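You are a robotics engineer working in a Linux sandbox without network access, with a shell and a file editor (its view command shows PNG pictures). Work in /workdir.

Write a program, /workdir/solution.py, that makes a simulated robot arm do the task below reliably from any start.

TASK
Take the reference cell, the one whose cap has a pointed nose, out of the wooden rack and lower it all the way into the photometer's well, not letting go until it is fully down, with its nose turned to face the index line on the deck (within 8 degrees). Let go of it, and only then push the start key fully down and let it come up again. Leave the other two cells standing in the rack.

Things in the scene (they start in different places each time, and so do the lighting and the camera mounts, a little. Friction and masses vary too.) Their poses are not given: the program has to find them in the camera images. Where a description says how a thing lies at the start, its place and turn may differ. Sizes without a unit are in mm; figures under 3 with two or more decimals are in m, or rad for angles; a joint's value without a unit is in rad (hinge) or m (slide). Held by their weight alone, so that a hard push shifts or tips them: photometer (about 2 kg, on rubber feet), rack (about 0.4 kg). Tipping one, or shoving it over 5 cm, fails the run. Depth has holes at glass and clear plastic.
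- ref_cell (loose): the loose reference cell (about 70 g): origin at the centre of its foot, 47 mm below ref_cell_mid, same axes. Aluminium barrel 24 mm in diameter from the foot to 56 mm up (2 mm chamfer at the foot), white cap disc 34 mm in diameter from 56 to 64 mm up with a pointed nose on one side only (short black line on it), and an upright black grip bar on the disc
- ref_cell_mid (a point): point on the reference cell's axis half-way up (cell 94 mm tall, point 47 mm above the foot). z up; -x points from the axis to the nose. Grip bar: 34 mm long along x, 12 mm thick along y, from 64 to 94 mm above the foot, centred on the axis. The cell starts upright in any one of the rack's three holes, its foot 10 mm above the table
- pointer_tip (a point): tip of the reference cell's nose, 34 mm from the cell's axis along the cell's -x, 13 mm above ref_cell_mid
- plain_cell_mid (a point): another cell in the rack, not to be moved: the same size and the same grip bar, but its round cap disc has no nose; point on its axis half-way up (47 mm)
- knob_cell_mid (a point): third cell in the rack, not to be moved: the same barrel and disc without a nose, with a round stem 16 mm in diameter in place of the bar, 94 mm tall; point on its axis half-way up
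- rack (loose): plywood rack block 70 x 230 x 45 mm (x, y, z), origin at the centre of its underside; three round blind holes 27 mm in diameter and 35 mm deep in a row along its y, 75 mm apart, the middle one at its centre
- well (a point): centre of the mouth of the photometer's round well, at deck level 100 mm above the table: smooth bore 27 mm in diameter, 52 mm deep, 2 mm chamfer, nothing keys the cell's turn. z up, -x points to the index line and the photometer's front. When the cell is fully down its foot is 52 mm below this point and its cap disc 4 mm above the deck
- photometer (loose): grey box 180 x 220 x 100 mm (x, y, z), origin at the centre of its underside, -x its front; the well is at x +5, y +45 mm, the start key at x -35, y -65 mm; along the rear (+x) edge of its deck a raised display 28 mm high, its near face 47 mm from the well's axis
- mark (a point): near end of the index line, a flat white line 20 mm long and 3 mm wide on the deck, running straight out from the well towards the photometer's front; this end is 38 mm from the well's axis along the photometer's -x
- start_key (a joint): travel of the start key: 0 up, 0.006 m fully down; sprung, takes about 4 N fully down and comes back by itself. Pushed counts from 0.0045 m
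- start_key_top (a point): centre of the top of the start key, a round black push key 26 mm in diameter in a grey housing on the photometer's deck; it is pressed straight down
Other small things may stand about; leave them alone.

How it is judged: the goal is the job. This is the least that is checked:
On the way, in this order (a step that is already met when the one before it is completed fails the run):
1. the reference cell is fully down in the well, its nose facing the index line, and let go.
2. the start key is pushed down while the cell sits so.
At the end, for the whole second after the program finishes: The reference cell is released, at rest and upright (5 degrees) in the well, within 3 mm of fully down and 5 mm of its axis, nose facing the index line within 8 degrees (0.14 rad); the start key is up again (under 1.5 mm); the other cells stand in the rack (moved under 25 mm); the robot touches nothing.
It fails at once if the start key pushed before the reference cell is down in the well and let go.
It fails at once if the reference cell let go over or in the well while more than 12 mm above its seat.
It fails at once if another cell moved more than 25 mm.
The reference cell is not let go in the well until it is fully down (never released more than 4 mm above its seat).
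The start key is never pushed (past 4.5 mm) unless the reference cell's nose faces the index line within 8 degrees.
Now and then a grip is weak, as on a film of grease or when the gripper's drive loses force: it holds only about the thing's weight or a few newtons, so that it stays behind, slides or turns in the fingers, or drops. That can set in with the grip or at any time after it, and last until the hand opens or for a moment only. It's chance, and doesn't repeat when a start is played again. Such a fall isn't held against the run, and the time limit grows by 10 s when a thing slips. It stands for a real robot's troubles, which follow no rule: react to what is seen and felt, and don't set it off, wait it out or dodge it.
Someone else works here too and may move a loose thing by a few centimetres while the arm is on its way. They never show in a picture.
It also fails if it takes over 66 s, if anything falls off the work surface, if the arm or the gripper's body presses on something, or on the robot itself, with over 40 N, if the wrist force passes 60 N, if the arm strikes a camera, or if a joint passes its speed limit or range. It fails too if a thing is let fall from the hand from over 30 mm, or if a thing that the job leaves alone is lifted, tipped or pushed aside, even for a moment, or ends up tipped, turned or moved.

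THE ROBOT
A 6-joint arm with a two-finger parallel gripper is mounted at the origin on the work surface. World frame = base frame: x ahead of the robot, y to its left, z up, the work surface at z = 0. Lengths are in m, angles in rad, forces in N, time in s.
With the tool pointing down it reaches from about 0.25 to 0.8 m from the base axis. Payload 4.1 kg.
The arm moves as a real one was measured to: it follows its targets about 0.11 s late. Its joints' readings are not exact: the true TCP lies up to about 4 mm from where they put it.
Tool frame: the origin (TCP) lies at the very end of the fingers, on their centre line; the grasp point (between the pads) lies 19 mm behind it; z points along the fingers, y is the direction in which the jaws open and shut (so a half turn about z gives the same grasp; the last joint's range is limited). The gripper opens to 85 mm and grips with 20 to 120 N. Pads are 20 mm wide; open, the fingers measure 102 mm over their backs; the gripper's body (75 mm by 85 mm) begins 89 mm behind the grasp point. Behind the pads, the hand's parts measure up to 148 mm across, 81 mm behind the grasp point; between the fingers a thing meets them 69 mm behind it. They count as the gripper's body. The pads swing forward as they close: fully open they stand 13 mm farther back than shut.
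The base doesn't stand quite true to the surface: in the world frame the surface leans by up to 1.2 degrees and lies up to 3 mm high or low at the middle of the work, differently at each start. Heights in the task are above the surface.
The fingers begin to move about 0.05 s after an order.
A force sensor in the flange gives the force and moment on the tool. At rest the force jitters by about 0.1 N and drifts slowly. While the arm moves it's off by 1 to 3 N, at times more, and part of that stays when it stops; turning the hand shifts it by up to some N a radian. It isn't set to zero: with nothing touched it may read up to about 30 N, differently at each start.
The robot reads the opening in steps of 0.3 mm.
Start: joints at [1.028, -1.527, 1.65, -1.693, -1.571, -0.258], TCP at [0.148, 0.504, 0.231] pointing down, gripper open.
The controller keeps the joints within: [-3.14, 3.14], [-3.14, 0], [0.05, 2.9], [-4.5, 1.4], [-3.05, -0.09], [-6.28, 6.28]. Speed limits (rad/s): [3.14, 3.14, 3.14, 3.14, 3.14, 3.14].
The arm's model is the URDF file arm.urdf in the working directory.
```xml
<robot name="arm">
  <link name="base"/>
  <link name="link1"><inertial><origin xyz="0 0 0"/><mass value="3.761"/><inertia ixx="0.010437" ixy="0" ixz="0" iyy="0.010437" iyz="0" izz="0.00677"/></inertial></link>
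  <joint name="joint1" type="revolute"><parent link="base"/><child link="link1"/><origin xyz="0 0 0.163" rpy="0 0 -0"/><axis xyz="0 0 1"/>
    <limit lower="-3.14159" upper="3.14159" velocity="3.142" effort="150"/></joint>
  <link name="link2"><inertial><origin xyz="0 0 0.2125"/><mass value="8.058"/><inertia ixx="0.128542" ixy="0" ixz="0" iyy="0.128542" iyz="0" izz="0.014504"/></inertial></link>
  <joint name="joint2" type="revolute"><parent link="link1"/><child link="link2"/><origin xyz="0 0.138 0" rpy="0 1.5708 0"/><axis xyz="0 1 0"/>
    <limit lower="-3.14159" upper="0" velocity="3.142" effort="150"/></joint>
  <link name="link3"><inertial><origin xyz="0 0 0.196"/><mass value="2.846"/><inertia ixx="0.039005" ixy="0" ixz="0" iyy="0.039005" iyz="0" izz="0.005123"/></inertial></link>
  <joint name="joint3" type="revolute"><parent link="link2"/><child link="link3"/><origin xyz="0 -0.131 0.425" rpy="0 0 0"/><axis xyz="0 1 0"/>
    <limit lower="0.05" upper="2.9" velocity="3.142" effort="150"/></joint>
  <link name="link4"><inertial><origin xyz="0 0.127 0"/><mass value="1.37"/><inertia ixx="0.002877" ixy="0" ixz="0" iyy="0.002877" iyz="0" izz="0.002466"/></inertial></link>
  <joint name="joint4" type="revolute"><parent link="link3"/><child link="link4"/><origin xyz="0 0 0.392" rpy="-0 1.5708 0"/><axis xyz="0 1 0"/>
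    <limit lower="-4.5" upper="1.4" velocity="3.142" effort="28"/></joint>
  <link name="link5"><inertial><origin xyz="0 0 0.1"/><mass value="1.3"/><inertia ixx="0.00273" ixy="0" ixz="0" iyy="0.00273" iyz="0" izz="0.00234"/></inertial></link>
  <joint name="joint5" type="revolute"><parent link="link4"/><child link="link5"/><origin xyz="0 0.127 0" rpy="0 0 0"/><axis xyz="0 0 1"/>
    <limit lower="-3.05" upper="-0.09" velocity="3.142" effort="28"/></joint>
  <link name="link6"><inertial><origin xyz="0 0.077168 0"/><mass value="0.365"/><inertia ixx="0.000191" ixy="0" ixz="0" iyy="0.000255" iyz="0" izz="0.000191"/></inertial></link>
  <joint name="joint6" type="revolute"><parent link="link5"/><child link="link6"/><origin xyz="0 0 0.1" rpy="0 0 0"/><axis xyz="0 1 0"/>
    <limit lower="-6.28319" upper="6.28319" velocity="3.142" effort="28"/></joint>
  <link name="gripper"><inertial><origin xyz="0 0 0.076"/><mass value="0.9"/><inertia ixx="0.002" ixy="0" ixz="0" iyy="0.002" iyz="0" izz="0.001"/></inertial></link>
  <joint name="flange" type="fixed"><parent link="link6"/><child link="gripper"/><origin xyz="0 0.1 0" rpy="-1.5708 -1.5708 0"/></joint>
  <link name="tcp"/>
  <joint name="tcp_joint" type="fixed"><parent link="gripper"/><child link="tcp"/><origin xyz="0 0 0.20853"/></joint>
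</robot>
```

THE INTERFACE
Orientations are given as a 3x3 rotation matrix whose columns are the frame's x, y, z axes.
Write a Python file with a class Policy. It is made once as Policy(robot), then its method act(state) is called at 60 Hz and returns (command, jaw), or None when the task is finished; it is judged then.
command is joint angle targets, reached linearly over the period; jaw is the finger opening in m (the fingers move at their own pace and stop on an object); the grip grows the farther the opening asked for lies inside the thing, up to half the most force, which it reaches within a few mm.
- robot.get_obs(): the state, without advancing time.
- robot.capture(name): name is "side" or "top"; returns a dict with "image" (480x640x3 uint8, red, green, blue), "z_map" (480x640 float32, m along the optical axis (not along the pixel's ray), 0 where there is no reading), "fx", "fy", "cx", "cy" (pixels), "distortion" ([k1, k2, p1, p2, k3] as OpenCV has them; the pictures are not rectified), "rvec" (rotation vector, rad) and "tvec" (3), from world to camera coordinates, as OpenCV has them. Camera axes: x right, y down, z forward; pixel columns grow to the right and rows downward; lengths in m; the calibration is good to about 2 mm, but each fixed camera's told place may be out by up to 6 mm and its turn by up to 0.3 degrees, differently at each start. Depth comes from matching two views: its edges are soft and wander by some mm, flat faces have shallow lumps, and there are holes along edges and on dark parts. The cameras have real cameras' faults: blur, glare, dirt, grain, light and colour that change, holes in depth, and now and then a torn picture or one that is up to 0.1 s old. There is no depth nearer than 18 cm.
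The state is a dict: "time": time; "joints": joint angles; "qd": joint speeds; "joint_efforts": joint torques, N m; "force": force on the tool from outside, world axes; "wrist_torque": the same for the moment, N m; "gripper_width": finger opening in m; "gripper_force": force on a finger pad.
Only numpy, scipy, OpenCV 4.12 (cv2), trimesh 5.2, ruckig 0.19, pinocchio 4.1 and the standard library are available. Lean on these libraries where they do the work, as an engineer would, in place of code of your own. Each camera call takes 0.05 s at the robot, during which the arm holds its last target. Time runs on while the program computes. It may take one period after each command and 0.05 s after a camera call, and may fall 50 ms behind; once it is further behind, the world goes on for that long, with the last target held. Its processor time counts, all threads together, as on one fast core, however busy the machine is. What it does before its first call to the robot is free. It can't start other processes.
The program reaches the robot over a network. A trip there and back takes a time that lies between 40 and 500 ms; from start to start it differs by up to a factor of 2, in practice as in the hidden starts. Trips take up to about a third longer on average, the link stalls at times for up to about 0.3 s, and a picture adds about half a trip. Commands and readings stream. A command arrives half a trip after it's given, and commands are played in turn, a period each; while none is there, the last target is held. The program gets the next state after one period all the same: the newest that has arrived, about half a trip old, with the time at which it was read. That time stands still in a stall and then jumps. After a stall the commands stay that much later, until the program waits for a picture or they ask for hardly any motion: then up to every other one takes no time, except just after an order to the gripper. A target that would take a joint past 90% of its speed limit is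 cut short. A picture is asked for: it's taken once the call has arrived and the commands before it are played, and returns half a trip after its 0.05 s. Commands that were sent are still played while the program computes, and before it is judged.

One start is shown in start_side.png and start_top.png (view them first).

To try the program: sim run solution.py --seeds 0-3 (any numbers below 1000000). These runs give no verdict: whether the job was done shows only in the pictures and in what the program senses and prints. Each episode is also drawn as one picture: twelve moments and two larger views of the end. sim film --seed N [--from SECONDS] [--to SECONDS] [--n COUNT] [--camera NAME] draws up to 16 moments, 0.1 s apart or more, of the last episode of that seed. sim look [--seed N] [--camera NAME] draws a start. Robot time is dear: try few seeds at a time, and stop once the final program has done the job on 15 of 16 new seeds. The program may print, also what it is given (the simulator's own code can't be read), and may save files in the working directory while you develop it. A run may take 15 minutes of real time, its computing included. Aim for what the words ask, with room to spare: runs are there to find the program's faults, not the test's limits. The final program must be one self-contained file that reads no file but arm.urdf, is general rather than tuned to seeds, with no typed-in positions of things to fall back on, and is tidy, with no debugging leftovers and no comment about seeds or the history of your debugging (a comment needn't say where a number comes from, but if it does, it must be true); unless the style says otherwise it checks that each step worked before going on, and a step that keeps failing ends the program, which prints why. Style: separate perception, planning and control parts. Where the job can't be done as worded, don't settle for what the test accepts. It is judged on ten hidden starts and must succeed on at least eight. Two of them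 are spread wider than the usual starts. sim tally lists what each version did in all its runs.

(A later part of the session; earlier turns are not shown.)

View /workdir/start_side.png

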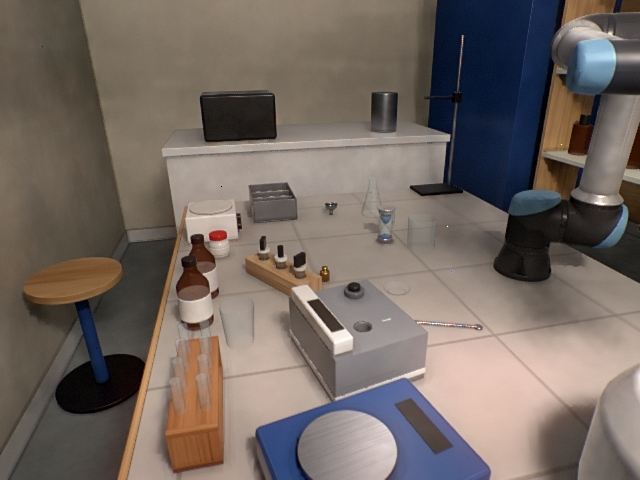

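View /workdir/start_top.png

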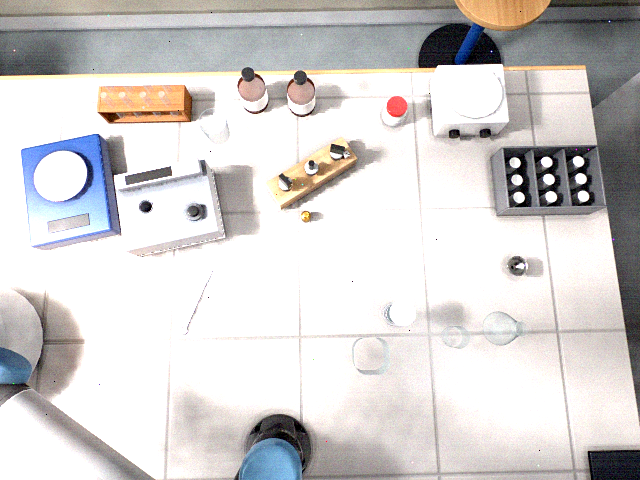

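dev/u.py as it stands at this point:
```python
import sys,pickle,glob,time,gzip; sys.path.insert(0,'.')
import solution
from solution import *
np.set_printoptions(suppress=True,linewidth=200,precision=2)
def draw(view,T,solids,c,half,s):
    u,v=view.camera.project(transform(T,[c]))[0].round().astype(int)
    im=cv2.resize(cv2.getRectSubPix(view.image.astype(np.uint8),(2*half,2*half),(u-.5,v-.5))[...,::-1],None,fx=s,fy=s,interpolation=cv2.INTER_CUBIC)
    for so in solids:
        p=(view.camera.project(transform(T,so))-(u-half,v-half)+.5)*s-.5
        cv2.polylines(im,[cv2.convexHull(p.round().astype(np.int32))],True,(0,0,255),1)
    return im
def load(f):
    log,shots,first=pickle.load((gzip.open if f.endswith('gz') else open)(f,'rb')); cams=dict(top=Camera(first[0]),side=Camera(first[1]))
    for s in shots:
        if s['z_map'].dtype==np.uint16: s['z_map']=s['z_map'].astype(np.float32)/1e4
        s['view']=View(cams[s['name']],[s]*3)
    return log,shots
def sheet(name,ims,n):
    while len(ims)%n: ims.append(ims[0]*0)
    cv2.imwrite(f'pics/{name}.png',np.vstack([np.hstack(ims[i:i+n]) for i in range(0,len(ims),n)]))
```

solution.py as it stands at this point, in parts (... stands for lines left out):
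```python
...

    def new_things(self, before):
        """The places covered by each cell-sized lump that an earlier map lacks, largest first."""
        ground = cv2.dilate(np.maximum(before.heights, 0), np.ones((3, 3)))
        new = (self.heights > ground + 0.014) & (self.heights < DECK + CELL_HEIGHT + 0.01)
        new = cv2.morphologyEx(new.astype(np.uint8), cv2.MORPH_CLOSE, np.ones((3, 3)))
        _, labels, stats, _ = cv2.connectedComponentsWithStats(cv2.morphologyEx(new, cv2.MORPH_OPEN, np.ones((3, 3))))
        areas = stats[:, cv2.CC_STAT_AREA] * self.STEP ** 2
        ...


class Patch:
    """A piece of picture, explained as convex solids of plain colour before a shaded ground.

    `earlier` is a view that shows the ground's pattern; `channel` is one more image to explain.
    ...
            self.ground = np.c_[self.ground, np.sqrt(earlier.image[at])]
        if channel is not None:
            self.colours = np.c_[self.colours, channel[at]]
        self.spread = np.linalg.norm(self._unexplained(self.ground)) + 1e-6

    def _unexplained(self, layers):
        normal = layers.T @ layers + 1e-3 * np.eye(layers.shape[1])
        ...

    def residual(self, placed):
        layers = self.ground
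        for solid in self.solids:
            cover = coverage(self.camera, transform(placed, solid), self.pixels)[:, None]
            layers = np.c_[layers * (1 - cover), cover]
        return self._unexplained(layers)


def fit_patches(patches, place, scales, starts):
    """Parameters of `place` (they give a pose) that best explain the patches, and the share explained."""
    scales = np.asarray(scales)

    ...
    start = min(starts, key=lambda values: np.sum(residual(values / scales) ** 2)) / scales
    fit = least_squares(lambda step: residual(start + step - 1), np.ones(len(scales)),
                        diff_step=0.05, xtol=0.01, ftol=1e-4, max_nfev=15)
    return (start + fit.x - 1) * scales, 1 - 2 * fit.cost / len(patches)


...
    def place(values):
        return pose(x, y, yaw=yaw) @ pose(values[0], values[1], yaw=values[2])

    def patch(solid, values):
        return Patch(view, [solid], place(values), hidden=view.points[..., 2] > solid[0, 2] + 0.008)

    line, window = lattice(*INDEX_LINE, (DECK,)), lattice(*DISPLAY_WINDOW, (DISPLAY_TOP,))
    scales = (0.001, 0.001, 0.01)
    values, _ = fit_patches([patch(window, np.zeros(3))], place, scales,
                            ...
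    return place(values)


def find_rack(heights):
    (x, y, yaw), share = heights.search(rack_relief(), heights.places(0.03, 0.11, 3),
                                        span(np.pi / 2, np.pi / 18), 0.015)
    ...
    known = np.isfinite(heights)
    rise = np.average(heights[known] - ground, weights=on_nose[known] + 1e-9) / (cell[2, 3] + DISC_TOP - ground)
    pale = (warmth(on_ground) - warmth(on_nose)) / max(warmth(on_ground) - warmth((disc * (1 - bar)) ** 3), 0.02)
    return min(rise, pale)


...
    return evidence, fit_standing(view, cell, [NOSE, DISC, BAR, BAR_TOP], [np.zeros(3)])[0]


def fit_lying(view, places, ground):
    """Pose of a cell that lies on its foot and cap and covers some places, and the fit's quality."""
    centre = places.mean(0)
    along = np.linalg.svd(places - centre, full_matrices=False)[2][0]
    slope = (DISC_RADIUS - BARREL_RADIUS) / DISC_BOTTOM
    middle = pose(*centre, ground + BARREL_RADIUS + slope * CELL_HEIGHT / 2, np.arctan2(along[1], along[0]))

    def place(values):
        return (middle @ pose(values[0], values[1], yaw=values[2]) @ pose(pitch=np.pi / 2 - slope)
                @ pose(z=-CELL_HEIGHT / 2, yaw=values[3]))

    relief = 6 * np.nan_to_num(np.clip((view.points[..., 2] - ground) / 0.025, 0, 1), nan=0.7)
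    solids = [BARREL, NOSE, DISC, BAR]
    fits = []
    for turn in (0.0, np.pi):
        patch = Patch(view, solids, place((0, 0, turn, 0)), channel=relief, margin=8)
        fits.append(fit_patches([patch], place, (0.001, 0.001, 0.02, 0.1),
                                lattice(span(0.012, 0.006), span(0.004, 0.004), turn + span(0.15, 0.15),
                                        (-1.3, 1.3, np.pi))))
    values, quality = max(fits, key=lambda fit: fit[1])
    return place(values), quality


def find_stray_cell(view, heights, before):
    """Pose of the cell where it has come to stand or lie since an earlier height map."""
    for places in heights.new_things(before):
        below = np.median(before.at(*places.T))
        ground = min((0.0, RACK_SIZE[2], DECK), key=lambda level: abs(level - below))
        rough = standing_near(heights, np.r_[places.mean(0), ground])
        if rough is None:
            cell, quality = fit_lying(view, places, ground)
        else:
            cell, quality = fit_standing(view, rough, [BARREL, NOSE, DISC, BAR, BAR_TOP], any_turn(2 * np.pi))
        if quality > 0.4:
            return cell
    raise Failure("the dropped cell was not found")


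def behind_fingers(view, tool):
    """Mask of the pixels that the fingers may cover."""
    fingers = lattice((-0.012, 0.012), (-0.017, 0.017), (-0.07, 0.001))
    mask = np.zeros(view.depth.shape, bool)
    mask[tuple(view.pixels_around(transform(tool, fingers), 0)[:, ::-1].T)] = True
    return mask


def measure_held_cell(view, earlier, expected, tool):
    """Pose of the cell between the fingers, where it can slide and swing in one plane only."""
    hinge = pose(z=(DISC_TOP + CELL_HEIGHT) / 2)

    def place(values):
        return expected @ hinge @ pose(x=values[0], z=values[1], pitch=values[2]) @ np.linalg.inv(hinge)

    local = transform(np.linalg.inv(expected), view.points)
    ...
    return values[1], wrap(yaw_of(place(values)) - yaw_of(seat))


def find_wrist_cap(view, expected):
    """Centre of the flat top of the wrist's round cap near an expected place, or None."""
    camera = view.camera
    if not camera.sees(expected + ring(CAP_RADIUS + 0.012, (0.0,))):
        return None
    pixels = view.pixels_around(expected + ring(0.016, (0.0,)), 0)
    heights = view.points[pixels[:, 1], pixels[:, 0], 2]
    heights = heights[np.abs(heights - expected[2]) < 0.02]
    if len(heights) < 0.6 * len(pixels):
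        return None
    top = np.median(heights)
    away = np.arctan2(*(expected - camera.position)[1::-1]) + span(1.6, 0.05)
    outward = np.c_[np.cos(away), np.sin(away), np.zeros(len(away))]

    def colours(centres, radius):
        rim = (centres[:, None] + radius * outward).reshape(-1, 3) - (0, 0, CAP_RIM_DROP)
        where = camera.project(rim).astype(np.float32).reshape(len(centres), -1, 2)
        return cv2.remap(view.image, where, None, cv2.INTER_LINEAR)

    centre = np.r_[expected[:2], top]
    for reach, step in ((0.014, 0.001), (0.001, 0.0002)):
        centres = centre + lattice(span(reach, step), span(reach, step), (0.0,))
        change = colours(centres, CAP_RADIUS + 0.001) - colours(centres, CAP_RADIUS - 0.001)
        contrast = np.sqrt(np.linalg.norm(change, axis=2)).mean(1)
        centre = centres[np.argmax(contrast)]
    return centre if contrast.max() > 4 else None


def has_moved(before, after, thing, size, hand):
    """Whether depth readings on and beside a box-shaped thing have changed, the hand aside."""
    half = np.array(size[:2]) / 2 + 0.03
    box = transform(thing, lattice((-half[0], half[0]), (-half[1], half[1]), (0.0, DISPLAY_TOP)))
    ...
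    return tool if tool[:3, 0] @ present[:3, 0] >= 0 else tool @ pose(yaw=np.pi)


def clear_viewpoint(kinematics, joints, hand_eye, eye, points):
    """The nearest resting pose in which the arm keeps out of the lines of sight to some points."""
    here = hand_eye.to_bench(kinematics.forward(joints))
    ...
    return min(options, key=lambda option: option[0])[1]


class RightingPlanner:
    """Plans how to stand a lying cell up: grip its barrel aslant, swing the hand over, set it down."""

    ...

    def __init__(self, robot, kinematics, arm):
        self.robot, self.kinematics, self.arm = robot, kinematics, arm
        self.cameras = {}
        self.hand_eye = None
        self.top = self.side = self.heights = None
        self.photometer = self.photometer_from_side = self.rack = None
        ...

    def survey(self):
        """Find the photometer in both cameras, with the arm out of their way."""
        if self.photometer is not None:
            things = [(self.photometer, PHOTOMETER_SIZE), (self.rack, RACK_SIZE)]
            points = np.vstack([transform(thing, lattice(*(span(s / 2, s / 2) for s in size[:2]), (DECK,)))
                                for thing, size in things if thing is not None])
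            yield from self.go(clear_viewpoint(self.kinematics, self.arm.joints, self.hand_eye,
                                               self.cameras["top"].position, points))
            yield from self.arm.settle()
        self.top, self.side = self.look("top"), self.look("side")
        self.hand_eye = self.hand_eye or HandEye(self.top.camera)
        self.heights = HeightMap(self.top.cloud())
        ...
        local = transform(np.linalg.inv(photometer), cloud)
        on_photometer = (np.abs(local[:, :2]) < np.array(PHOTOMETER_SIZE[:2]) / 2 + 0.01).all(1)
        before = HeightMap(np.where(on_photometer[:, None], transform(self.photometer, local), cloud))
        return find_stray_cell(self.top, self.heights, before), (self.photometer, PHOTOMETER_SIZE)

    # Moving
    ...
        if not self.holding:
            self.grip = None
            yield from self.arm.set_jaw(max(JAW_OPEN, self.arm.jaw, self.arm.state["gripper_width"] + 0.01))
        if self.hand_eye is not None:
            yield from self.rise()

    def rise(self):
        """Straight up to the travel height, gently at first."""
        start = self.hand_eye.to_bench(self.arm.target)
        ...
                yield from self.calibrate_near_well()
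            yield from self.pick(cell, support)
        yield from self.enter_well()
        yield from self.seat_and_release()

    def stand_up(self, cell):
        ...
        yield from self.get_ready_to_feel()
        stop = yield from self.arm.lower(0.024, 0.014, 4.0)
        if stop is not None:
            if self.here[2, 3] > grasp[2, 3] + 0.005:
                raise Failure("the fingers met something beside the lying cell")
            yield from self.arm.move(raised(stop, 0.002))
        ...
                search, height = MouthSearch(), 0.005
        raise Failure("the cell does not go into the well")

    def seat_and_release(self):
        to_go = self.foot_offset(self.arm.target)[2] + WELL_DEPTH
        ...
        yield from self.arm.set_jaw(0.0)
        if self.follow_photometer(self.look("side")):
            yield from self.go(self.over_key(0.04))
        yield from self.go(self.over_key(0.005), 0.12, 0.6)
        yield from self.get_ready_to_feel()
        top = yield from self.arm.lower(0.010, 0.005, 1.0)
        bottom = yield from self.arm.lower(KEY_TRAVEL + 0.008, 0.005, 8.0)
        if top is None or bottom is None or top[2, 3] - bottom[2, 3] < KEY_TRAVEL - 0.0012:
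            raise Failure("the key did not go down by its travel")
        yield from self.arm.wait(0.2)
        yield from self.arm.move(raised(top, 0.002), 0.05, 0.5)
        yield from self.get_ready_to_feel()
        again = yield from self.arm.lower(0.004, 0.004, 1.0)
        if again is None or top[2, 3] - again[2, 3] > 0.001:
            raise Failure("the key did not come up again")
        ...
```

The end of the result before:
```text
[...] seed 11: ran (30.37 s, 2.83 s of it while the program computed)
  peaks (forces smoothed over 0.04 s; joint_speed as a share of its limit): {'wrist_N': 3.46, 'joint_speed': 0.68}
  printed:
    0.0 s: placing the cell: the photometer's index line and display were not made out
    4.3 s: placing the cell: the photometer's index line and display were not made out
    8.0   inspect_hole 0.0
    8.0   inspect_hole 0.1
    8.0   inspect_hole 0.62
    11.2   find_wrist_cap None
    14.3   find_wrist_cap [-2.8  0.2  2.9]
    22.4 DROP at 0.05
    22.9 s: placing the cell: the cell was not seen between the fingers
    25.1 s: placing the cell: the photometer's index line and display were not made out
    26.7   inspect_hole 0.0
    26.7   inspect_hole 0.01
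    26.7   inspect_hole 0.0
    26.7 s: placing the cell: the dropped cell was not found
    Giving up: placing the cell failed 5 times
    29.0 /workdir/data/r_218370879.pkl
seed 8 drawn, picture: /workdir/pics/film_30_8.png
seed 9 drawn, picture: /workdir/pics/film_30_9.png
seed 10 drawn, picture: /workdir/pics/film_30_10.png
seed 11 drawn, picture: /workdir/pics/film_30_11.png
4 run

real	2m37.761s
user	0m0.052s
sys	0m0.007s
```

```bash
cd /workdir; cat > dev/t10.py <<'E'
from u import *
ims=[]
for k,idx in (('218395597',(1,2)),('218384523',(1,)),('218370879',(0,2,3))):
    log,shots=load(f'data/r_{k}.pkl'); S=[s for s in shots if s['by']=='survey' and s['name']=='top']
    for i in idx: ims.append(S[i]['image'][...,::-1])
sheet('z',ims,3)
E
python dev/t10.py
```

View /workdir/pics/z.png

```bash
cd /workdir; sim film --seed 8 --from 19 --to 46 --n 16; sim film --seed 9 --from 14.5 --to 22 --n 12
```

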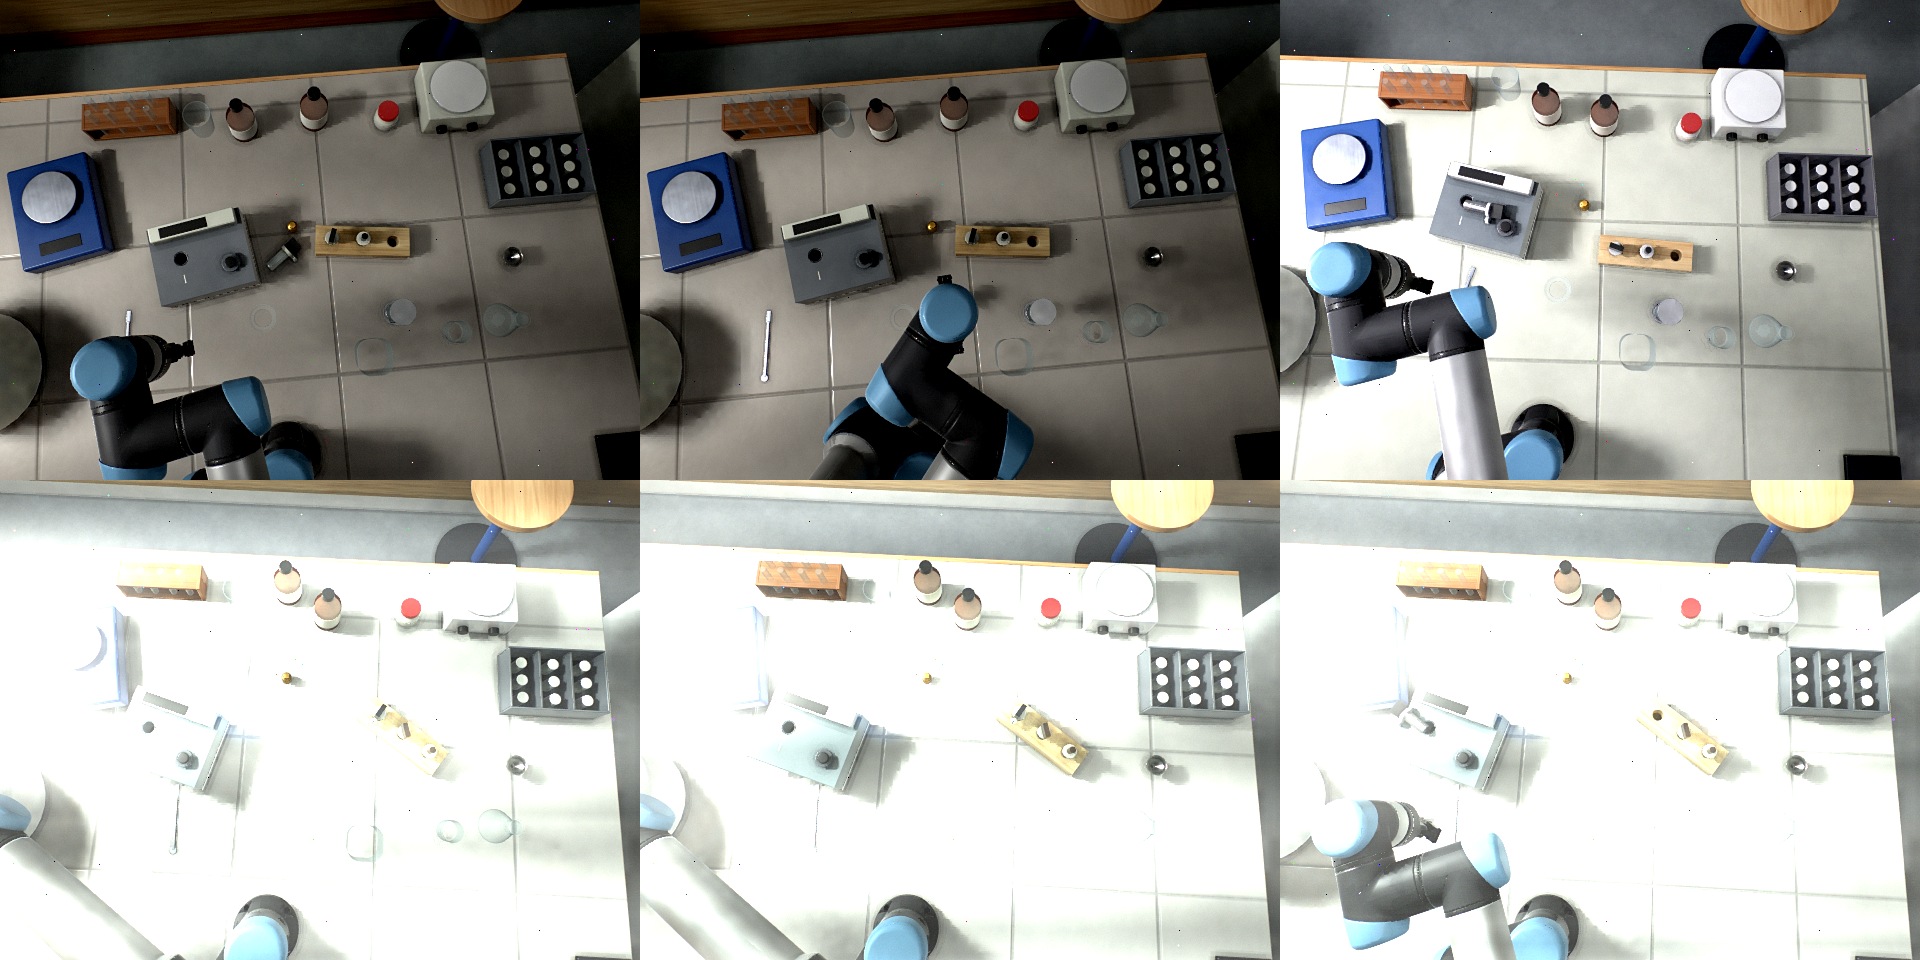

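```text
picture: /workdir/pics/part_0_8.png
picture: /workdir/pics/part_1_9.png
```

View /workdir/pics/part_0_8.png

View /workdir/pics/part_1_9.png

```bash
cd /workdir; cat > dev/t11.py <<'E'
from u import *
ims=[]
log,shots=load('data/r_218370879.pkl'); P=[s['P'] for s in shots if s['P'] is not None][0]
for s in shots:
    if s['name']=='top':
        v=s['view']
        if s['by']=='survey':
            H=HeightMap(v.cloud()); R=find_rack(H)
            ims+= [draw(v,P,[],(0,0,.1),60,3),draw(v,R,[],(0,0,.06),60,3)]
        elif s['by'] in('calibrate_near_well','pick'): ims.append(draw(v,s['here'],[],(0,0,-.36),60,3))
    elif s['by'] in('line_up',): ims.append(draw(s['view'],s['PS'],[],(0,0,.13),60,3))
sheet('z',ims,5)
E
python dev/t11.py
```

View /workdir/pics/z.png

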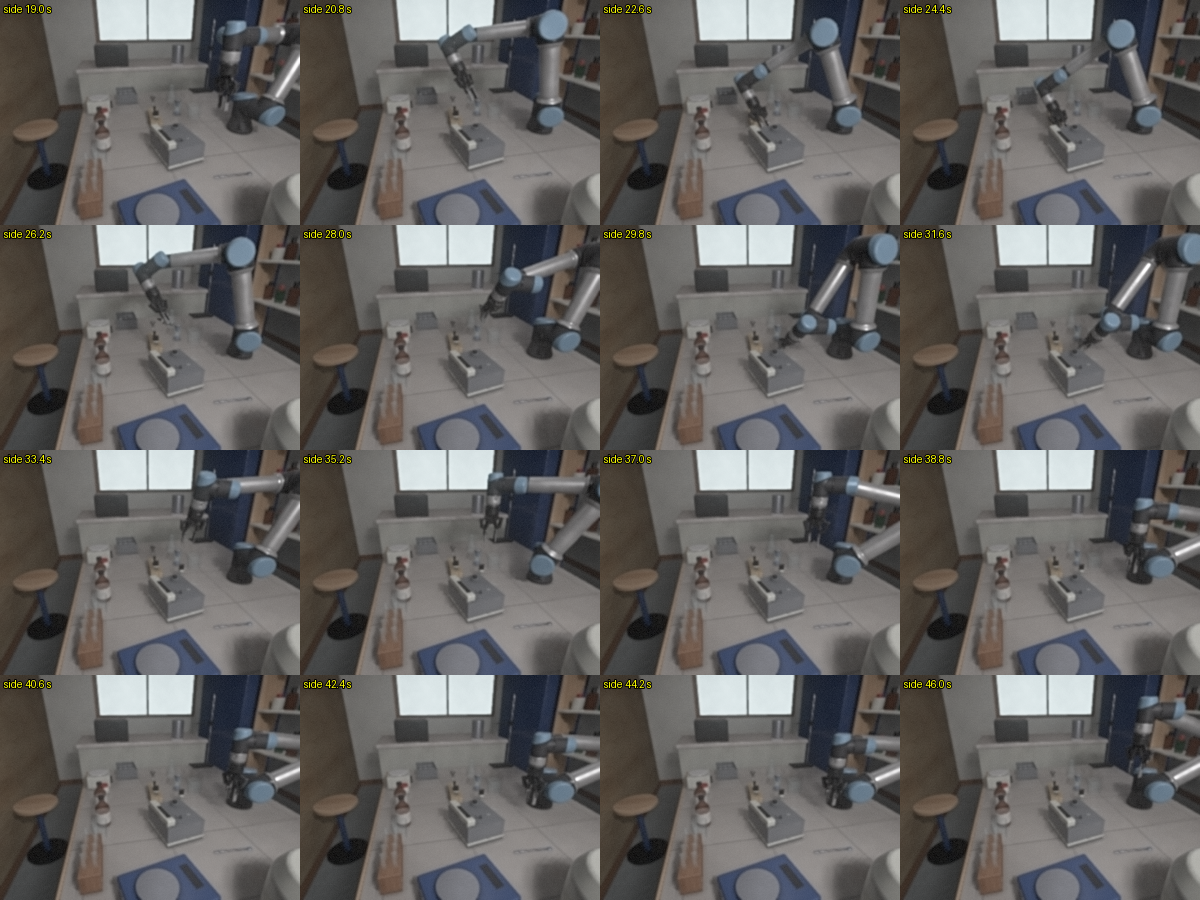

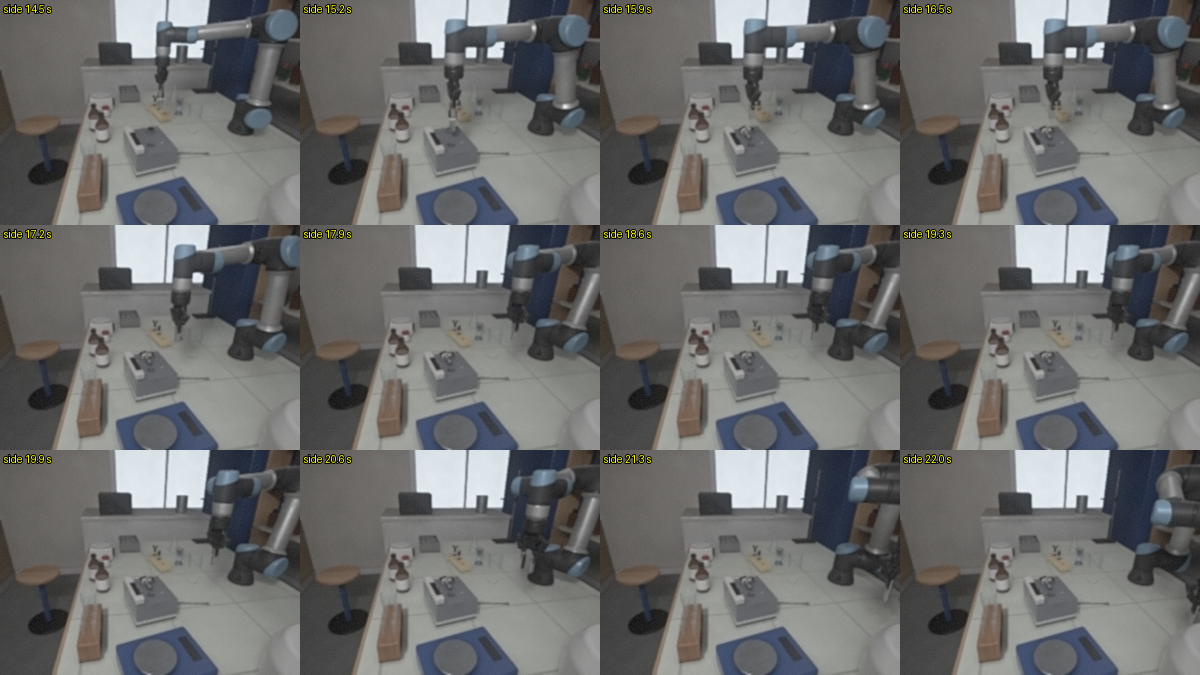

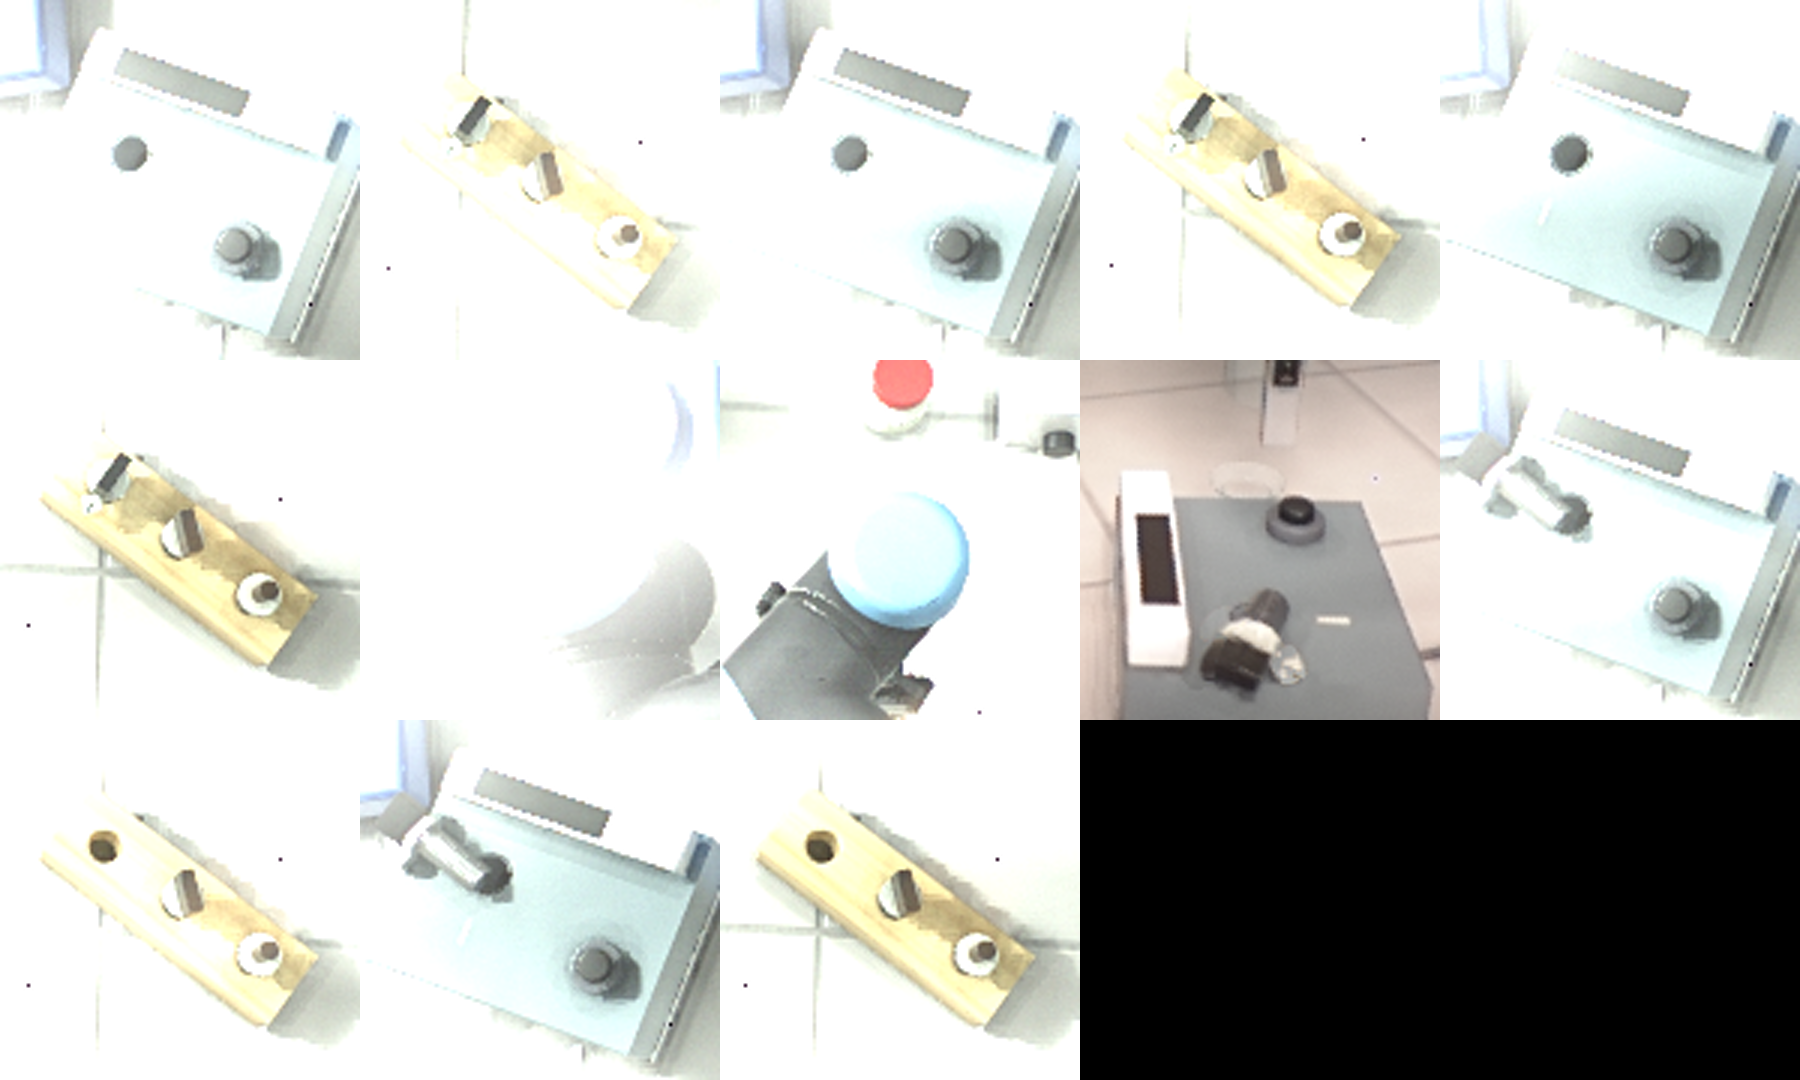

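```bash
cd /workdir; python - <<'E'
exec(open('dev/ed.py').read())
between("def clear_viewpoint","class RightingPlanner","")
between("        if self.photometer is not None:\n            things","        self.top, self.side =",'''        if self.hand_eye is not None:
            yield from self.arm.move(self.home, 0.6, 1.5)
            yield from self.arm.settle()
''')
rep("        self.cameras = {}\n","        self.home = arm.target          # in the arm's frame; clear of both cameras' views\n        self.cameras = {}\n")
between("        ground = cv2.dilate(","        new = cv2.morph",'''        ground = cv2.dilate(before.heights, np.ones((3, 3)))
        ground = np.where(ground > -0.5, ground, cv2.dilate(before.heights, np.ones((15, 15))))
        new = (ground > -0.5) & (self.heights > ground + 0.012) & (self.heights < DECK + CELL_HEIGHT + 0.01)
''')
rep("        self.spread = np.linalg.norm(self._unexplained(self.ground)) + 1e-6\n",
'''        self.shaded = [coverage(self.camera, transform(placed, solid), pixels).sum() > 250 for solid in solids]
        self.spread = np.linalg.norm(self._unexplained(self.ground)) + 0.05 * np.sqrt(len(pixels))
''')
rep('''        for solid in self.solids:
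            cover = coverage(self.camera, transform(placed, solid), self.pixels)[:, None]
            layers = np.c_[layers * (1 - cover), cover]
        return self._unexplained(layers)
''','''        for solid, shaded in zip(self.solids, self.shaded):
            cover = coverage(self.camera, transform(placed, solid), self.pixels)[:, None]
            layers = np.c_[layers * (1 - cover), cover * self.ground[:, :3 if shaded else 1]]
        return self._unexplained(layers)

    def explained(self, placed):
        """The share of the patch's contrast that the solids account for."""
        return (np.sum(self._unexplained(self.ground) ** 2) - np.sum(self.residual(placed) ** 2)) / self.spread ** 2
''')
rep("convex solids of plain colour before a shaded ground","convex solids before a ground, each plain or evenly shaded")
rep('''    return (start + fit.x - 1) * scales, 1 - 2 * fit.cost / len(patches)''','''    values = (start + fit.x - 1) * scales
    return values, max(patch.explained(place(values)) for patch in patches)''')
rep("and the share explained.","and the best one's share.")
between("    line, window = lattice(*INDEX","def find_rack",'''    def patches(solids, values):
        found = []
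        for solid in solids:
            with suppress(Failure):     # the hand or the cell may hide it
                found.append(Patch(view, [solid], place(values), hidden=view.points[..., 2] > solid[0, 2] + 0.008))
        if not found:
            raise Failure("the photometer's deck is hidden")
        return found

    line, window = lattice(*INDEX_LINE, (DECK,)), lattice(*DISPLAY_WINDOW, (DISPLAY_TOP,))
    well = ring(WELL_RADIUS + 0.001, (DECK,), *WELL)
    scales = (0.001, 0.001, 0.01)
    values, _ = fit_patches(patches([window, well], np.zeros(3)), place, scales,
                            lattice(span(0.004, 0.004), span(0.012, 0.004), span(0.05, 0.05)))
    values, quality = fit_patches(patches([window, line], values), place, scales,
                                  values + lattice((0.0,), span(0.004, 0.002), (0.0,)))
    if quality < 0.3:
        raise Failure("the photometer's index line and display were not made out")
    return place(values)


''')
between("    def patch(solid, values)","    def patches(solids","")
rep("    return min(rise, pale)","    return min(rise, pale) * (0.6 + 0.4 * np.sum(nose * (1 - bar)) / nose.sum())")
between("def fit_lying","def behind_fingers",'''def fit_lying(view, places, ground):
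    """Pose of a cell that lies over some places, flat or propped up, and the fit's quality."""
    along = np.linalg.svd(places - places.mean(0), full_matrices=False)[2][0]
    relief = 6 * np.nan_to_num(np.clip((view.points[..., 2] - ground) / 0.025, 0, 1), nan=0.7)

    def fit(middle, slope, starts):
        def place(values):
            return (middle @ pose(values[0], values[1], yaw=values[2]) @ pose(pitch=np.pi / 2 - slope)
                    @ pose(z=-CELL_HEIGHT / 2, yaw=values[3]))

        patch = Patch(view, [BARREL, NOSE, DISC, BAR], place(np.zeros(4)), channel=relief, margin=6)
        values, quality = fit_patches([patch], place, (0.001, 0.001, 0.02, 0.1), starts)
        return place(values), quality

    rolls = (-1.3, 1.3, np.pi)
    starts = lattice(span(0.012, 0.006), span(0.004, 0.004), span(0.15, 0.15), rolls)
    middle = pose(*places.mean(0), ground + DISC_RADIUS, np.arctan2(along[1], along[0]))
    flat = (DISC_RADIUS - BARREL_RADIUS) / DISC_BOTTOM
    cell, quality = max((fit(middle @ pose(yaw=turn), flat, starts) for turn in (0.0, np.pi)), key=lambda item: item[1])
    level = pose(*cell[:2, 3], yaw=np.arctan2(cell[1, 2], cell[0, 2]))
    x, y, z = transform(np.linalg.inv(level), view.cloud()).T
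    on_barrel = (x > 0.012) & (x < 0.046) & (np.abs(y) < 0.005) & (z > ground + 0.004) & (z < ground + 0.06)
    if on_barrel.sum() < 20:
        return cell, 0.0
    slope, crest = np.polyfit(x[on_barrel] - CELL_HEIGHT / 2, z[on_barrel], 1)
    middle = level @ pose(x=CELL_HEIGHT / 2, z=crest - (BARREL_RADIUS - 0.001) * np.hypot(1, slope))
    return fit(middle, np.arctan(slope), lattice(span(0.004, 0.004), span(0.003, 0.003), (0.0,), rolls))


def find_stray_cell(view, heights, before, route):
    """Pose of the cell where, since an earlier height map, it has come to rest near a route."""
    fits = []
    for places in heights.new_things(before):
        centre = places.mean(0)
        if np.linalg.norm(route - centre, axis=1).min() > 0.25 or np.linalg.norm(centre) < 0.25:
            continue
        below = np.median(np.maximum(before.at(*places.T), 0))
        ground = min((0.0, RACK_SIZE[2], DECK), key=lambda level: abs(level - below))
        rough = standing_near(heights, np.r_[centre, ground])
        if rough is None:
            fits.append(fit_lying(view, places, ground))
        else:
            fits.append(fit_standing(view, rough, [BARREL, NOSE, DISC, BAR, BAR_TOP], any_turn(2 * np.pi)))
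        if len(fits) == 2:
            break
    cell, quality = max(fits, key=lambda item: item[1], default=(None, 0.0))
    if quality < 0.2:
        raise Failure("the dropped cell was not found")
    return cell


''')
rep("        return find_stray_cell(self.top, self.heights, before),","        route = np.linspace(self.rack[:2, 3], transform(self.photometer, (*WELL, DECK))[:2], 10)\n        return find_stray_cell(self.top, self.heights, before, route),")
between("def find_wrist_cap","def has_moved",'''def find_wrist_cap(view, expected):
    """Centre of the flat top of the wrist's round cap near an expected place, or None.

    The depth gives it roughly; the far half of its rim, unless glare hides it, gives it finely.
    """
    camera = view.camera
    if not camera.sees(expected + ring(CAP_RADIUS + 0.012, (0.0,))):
        return None
    cloud = view.cloud()
    cloud = cloud[np.abs(cloud[:, 2] - expected[2]) < 0.02]
    reach = np.linalg.norm(cloud[:, :2] - expected[:2], axis=1)
    if np.sum(reach < 0.016) < 150:
        return None
    top = np.median(cloud[reach < 0.016, 2])
    rough = np.r_[cloud[(reach < CAP_RADIUS + 0.015) & (cloud[:, 2] > top - 0.004), :2].mean(0), top]
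    away = np.arctan2(*(rough - camera.position)[1::-1]) + span(1.6, 0.05)
    outward = np.c_[np.cos(away), np.sin(away), np.zeros(len(away))]

    def colours(centres, radius):
        rim = (centres[:, None] + radius * outward).reshape(-1, 3) - (0, 0, CAP_RIM_DROP)
        where = camera.project(rim).astype(np.float32).reshape(len(centres), -1, 2)
        return cv2.remap(view.image, where, None, cv2.INTER_LINEAR)

    centres = rough + lattice(span(0.005, 0.00025), span(0.005, 0.00025), (0.0,))
    contrast = np.linalg.norm(colours(centres, CAP_RADIUS + 0.001) - colours(centres, CAP_RADIUS - 0.001), axis=2)
    best = np.argmax(np.sqrt(contrast).mean(1))
    return centres[best] if np.percentile(contrast[best], 30) > 12 else rough


''')
rep("self.here[2, 3] > grasp[2, 3] + 0.005","self.here[2, 3] > grasp[2, 3] + 0.008")
rep("self.over_key(0.005), 0.12, 0.6)","self.over_key(0.004), 0.15, 0.8)")
rep("self.arm.lower(0.010, 0.005, 1.0)","self.arm.lower(0.009, 0.006, 1.0)")
rep("KEY_TRAVEL + 0.008, 0.005, 8.0","KEY_TRAVEL + 0.008, 0.007, 8.0")
rep("self.arm.lower(0.004, 0.004, 1.0)","self.arm.lower(0.004, 0.006, 1.0)")
save()
E
cat > dev/t12.py <<'E'
from u import *
K=Kinematics(); ims=[]
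for f in sorted(glob.glob('data/r_*.pkl')):
    log,shots=load(f); print(f); first=None
    for s in shots:
        v=s['view']
        try:
            if s['by']=='survey' and s['name']=='top':
                H=HeightMap(v.cloud()); P=find_photometer(v,H); R=find_rack(H)
                ev=[inspect_hole(v,H,transform(R,(0,y,.01))) for y in RACK_HOLES]; c=max(ev,key=lambda e:e[0])[1]
                print('  top',transform(P,(*WELL,0))[:2]*1e3,np.degrees(yaw_of(P)).round(1),np.array([e[0] for e in ev]),None if c is None else (c[:2,3]*1e3,np.degrees(yaw_of(c)).round(1)))
                if first is None: first=(v.cloud(),P,H)
                elif 'r_2183' in f and sum(standing_near(H,transform(R,(0,y,.01))) is not None for y in RACK_HOLES)<3:
                    cloud,P0,_=first; local=transform(np.linalg.inv(P0),cloud); on=(np.abs(local[:,:2])<(.1,.12)).all(1)
                    t=time.process_time(); c=find_stray_cell(v,H,HeightMap(np.where(on[:,None],transform(P,local),cloud)),np.linspace(R[:2,3],P[:2,3],10)); print('   stray',c[:3,3]*1e3,c[:3,2],time.process_time()-t)
                    ims.append(draw(v,c,[BARREL,NOSE,DISC,BAR],(0,0,.047),35,6))
                    if c[2,2]<.5:
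                        t=time.process_time(); g,r=RightingPlanner(K,HandEye(v.camera),H).plan(c,P,s['state']['joints']); print('   plan',g[:3,2],r[:3,3],r[:3,2],time.process_time()-t)
            elif s['name']=='side' and s['by'] in('survey','line_up','seat_and_release','press_key'):
                PS=find_photometer(v,HeightMap(v.cloud()),P); print('  side',s['by'],transform(PS,(*WELL,0))[:2]*1e3,np.degrees(yaw_of(PS)).round(1))
            elif s['name']=='top' and s['by'] in('calibrate_near_well','pick'):
                e=transform(np.linalg.inv(v.camera.bench_in_world),K.cap(s['state']['joints'])); r=find_wrist_cap(v,e); print('  cap',None if r is None else (r-e)*1e3)
        except Failure as e: print('  FAIL',s['name'],s['by'],e)
sheet('z',ims,4)
v=shots[0]['view']; c=v.cloud(); c=c[(c[:,0]>.18)&(c[:,0]<.5)&(c[:,1]>.45)&(c[:,2]>.03)&(c[:,2]<.4)]; print(np.percentile(c,[1,50,99],axis=0))
E
python dev/t12.py
```

View /workdir/pics/z.png

```text
data/r_217687977.pkl
  top [494.37 132.03] -14.4 [0.   0.8  0.21] (array([ 624.74, -243.11]), np.float64(-94.7))
  side survey [494.89 133.48] -14.3
  cap [8.77 1.52 4.36]
  cap [ 8.29 -0.38  3.48]
  cap [ 8.68 -0.22  2.61]
  top [494.48 131.88] -14.5 [ 0.    0.81 -0.02] (array([ 624.74, -243.02]), np.float64(-94.5))
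  side survey [494.9  133.54] -14.3
  cap [ 8.41 -0.4   3.26]
  cap [ 8.71 -0.33  2.51]
  side line_up [494.92 133.57] -14.2
  side line_up [511.82 124.25] -14.5
  side seat_and_release [510.98 124.75] -14.0
  side seat_and_release [511.41 124.58] -14.3
  top [511.22 122.77] -14.5 [0. 0. 0.] None
  side survey [511.49 124.5 ] -14.4
  top [510.87 122.95] -14.3 [0.   0.   0.08] (array([ 657.23, -176.23]), np.float64(177.5))
  side survey [511.49 124.51] -14.4
  top [511.34 122.78] -14.5 [0. 0. 0.] None
  side survey [511.45 124.57] -14.4
data/r_217939216.pkl
  top [649.95 239.1 ] -8.0 [0.75 0.01 0.  ] (array([ 439.07, -265.22]), np.float64(-51.3))
  side survey [649.23 235.53] -8.1
  cap [ 3.73 -0.05 -0.31]
  cap [ 1.14 -0.48  0.63]
  side line_up [649.21 235.5 ] -8.0
  side seat_and_release [648.65 235.86] -7.7
  side seat_and_release [648.64 235.84] -7.7
  side press_key [648.72 235.78] -7.7
data/r_217950613.pkl
  top [593.93 177.23] -15.0 [0.15 0.62 0.  ] (array([ 512.96, -137.75]), np.float64(-4.8))
  side survey [596.23 172.35] -14.8
  cap [ 2.19  0.48 -4.62]
  cap [ 0.37 -1.28 -4.75]
  side line_up [596.24 172.41] -14.9
  side seat_and_release [596.21 172.49] -14.8
  side seat_and_release [596.19 172.51] -14.8
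  side press_key [596.09 172.64] -14.7
data/r_217952118.pkl
  top [575.57 192.22] -9.6 [0.63 0.   0.  ] (array([ 451.02, -210.2 ]), np.float64(-34.6))
  side survey [577.89 189.36] -9.4
  cap [-0.66 -0.3   0.86]
  cap [ 0.28 -2.03  1.41]
  side line_up [577.9  189.38] -9.4
  side seat_and_release [577.78 189.36] -9.6
  side seat_and_release [577.75 189.46] -9.4
  side press_key [577.74 189.48] -9.4
data/r_217960460.pkl
  top [523.87 199.08] -4.5 [0.   0.76 0.16] (array([ 527.69, -149.52]), np.float64(51.1))
  side survey [525.33 203.62] -4.9
  cap [0.6  1.81 1.11]
  cap [ 0.78 -0.62  2.39]
  side line_up [524.99 204.25] -4.3
  side seat_and_release [524.94 204.37] -4.2
  side seat_and_release [524.89 204.42] -4.2
  side seat_and_release [524.99 204.21] -4.4
  side press_key [525.18 204.09] -4.4
data/r_218370879.pkl
  top [434.76 303.92] -16.5 [0.   0.09 0.67] (array([ 505.17, -243.22]), np.float64(-31.1))
  side survey [447.09 298.65] -16.6
  top [434.61 303.43] -16.3 [0.   0.06 0.65] (array([ 505.14, -243.25]), np.float64(-30.9))
  side survey [447.13 298.74] -16.7
  top [434.87 303.33] -16.3 [0.   0.1  0.59] (array([ 504.69, -243.15]), np.float64(-30.3))
  side survey [447.07 298.64] -16.6
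  cap [-5.38 -2.3   2.78]
  cap [-4.31  1.47  2.98]
  side line_up [447.04 298.68] -16.6
  top [434.68 303.92] -16.3 [0.   0.06 0.  ] (array([ 462.24, -304.25]), np.float64(16.5))
   stray [460.22 365.71  45.  ] [0. 0. 1.] 0.7530437370000058
  side survey [447.05 298.75] -16.7
  top [435.2  303.25] -16.5 [0.   0.01 0.  ] (array([ 461.84, -304.4 ]), np.float64(16.8))
   stray [460.45 364.94  45.  ] [0. 0. 1.] 0.8698232149999967
  side survey [446.99 298.61] -16.6
data/r_218384523.pkl
  top [546.33 197.39] -12.5 [ 0.69  0.   -0.03] (array([ 436.02, -311.95]), np.float64(-36.0))
  side survey [544.02 202.52] -12.1
  cap [ 5.83 -1.42 -0.05]
  cap [ 2.84 -3.27 -1.48]
  side line_up [544.6  202.26] -12.6
  top [546.41 197.33] -12.5 [ 0.    0.   -0.04] None
   stray [547.57 204.09 103.34] [-0.23 -0.94  0.24] 1.5251812059999992
   plan [ 0.12  0.5  -0.86] [0.47 0.16 0.12] [-0.17 -0.69 -0.71] 0.10972654300000073
  side survey [544.01 202.54] -12.1
  top [551.96 217.38] -14.4 [ 0.    0.   -0.03] None
   stray [483.64  77.99   0.  ] [0. 0. 1.] 1.7318800900000042
  side survey [543.98 202.53] -12.1
  top [546.5  197.29] -12.5 [ 0.   0.  -0.1] None
   stray [547.6  204.73 105.11] [-0.23 -0.96  0.14] 1.7759537829999985
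   plan [ 0.14  0.58 -0.8 ] [0.47 0.16 0.12] [-0.17 -0.69 -0.71] 0.08948019900000048
  side survey [544.15 202.44] -12.2
  top [546.42 197.36] -12.5 [ 0.    0.   -0.06] None
   stray [546.96 197.62 106.46] [-0.31 -0.94  0.13] 1.5592823570000007
   plan [ 0.19  0.58 -0.8 ] [0.47 0.16 0.12] [-0.22 -0.67 -0.71] 0.19148529699999983
  side survey [544.14 202.48] -12.2
data/r_218395597.pkl
  top [465.92 202.71] 9.5 [ 0.7   0.   -0.05] (array([ 470.16, -298.58]), np.float64(-55.5))
  side survey [461.29 196.43] 9.4
  cap [ 4.55 -2.92  5.  ]
  cap [ 2.56 -3.36  4.5 ]
  top [466.58 202.69] 9.3 [ 0.    0.   -0.04] None
   stray [440.22   9.62  11.76] [ 0.58 -0.81  0.07] 1.3812964130000012
   plan [-0.38  0.53 -0.76] [ 0.44 -0.08  0.02] [ 0.41 -0.58 -0.71] 0.21962859399999957
  side survey [461.2  196.57] 9.5
  top [475.41 215.62] 9.2 [ 0.    0.   -0.04] None
  FAIL top survey the dropped cell was not found
  side survey [470.23 209.61] 9.5
  cap None
[[0.22 0.48 0.03]
 [0.3  0.56 0.08]
 [0.5  0.63 0.16]]
```

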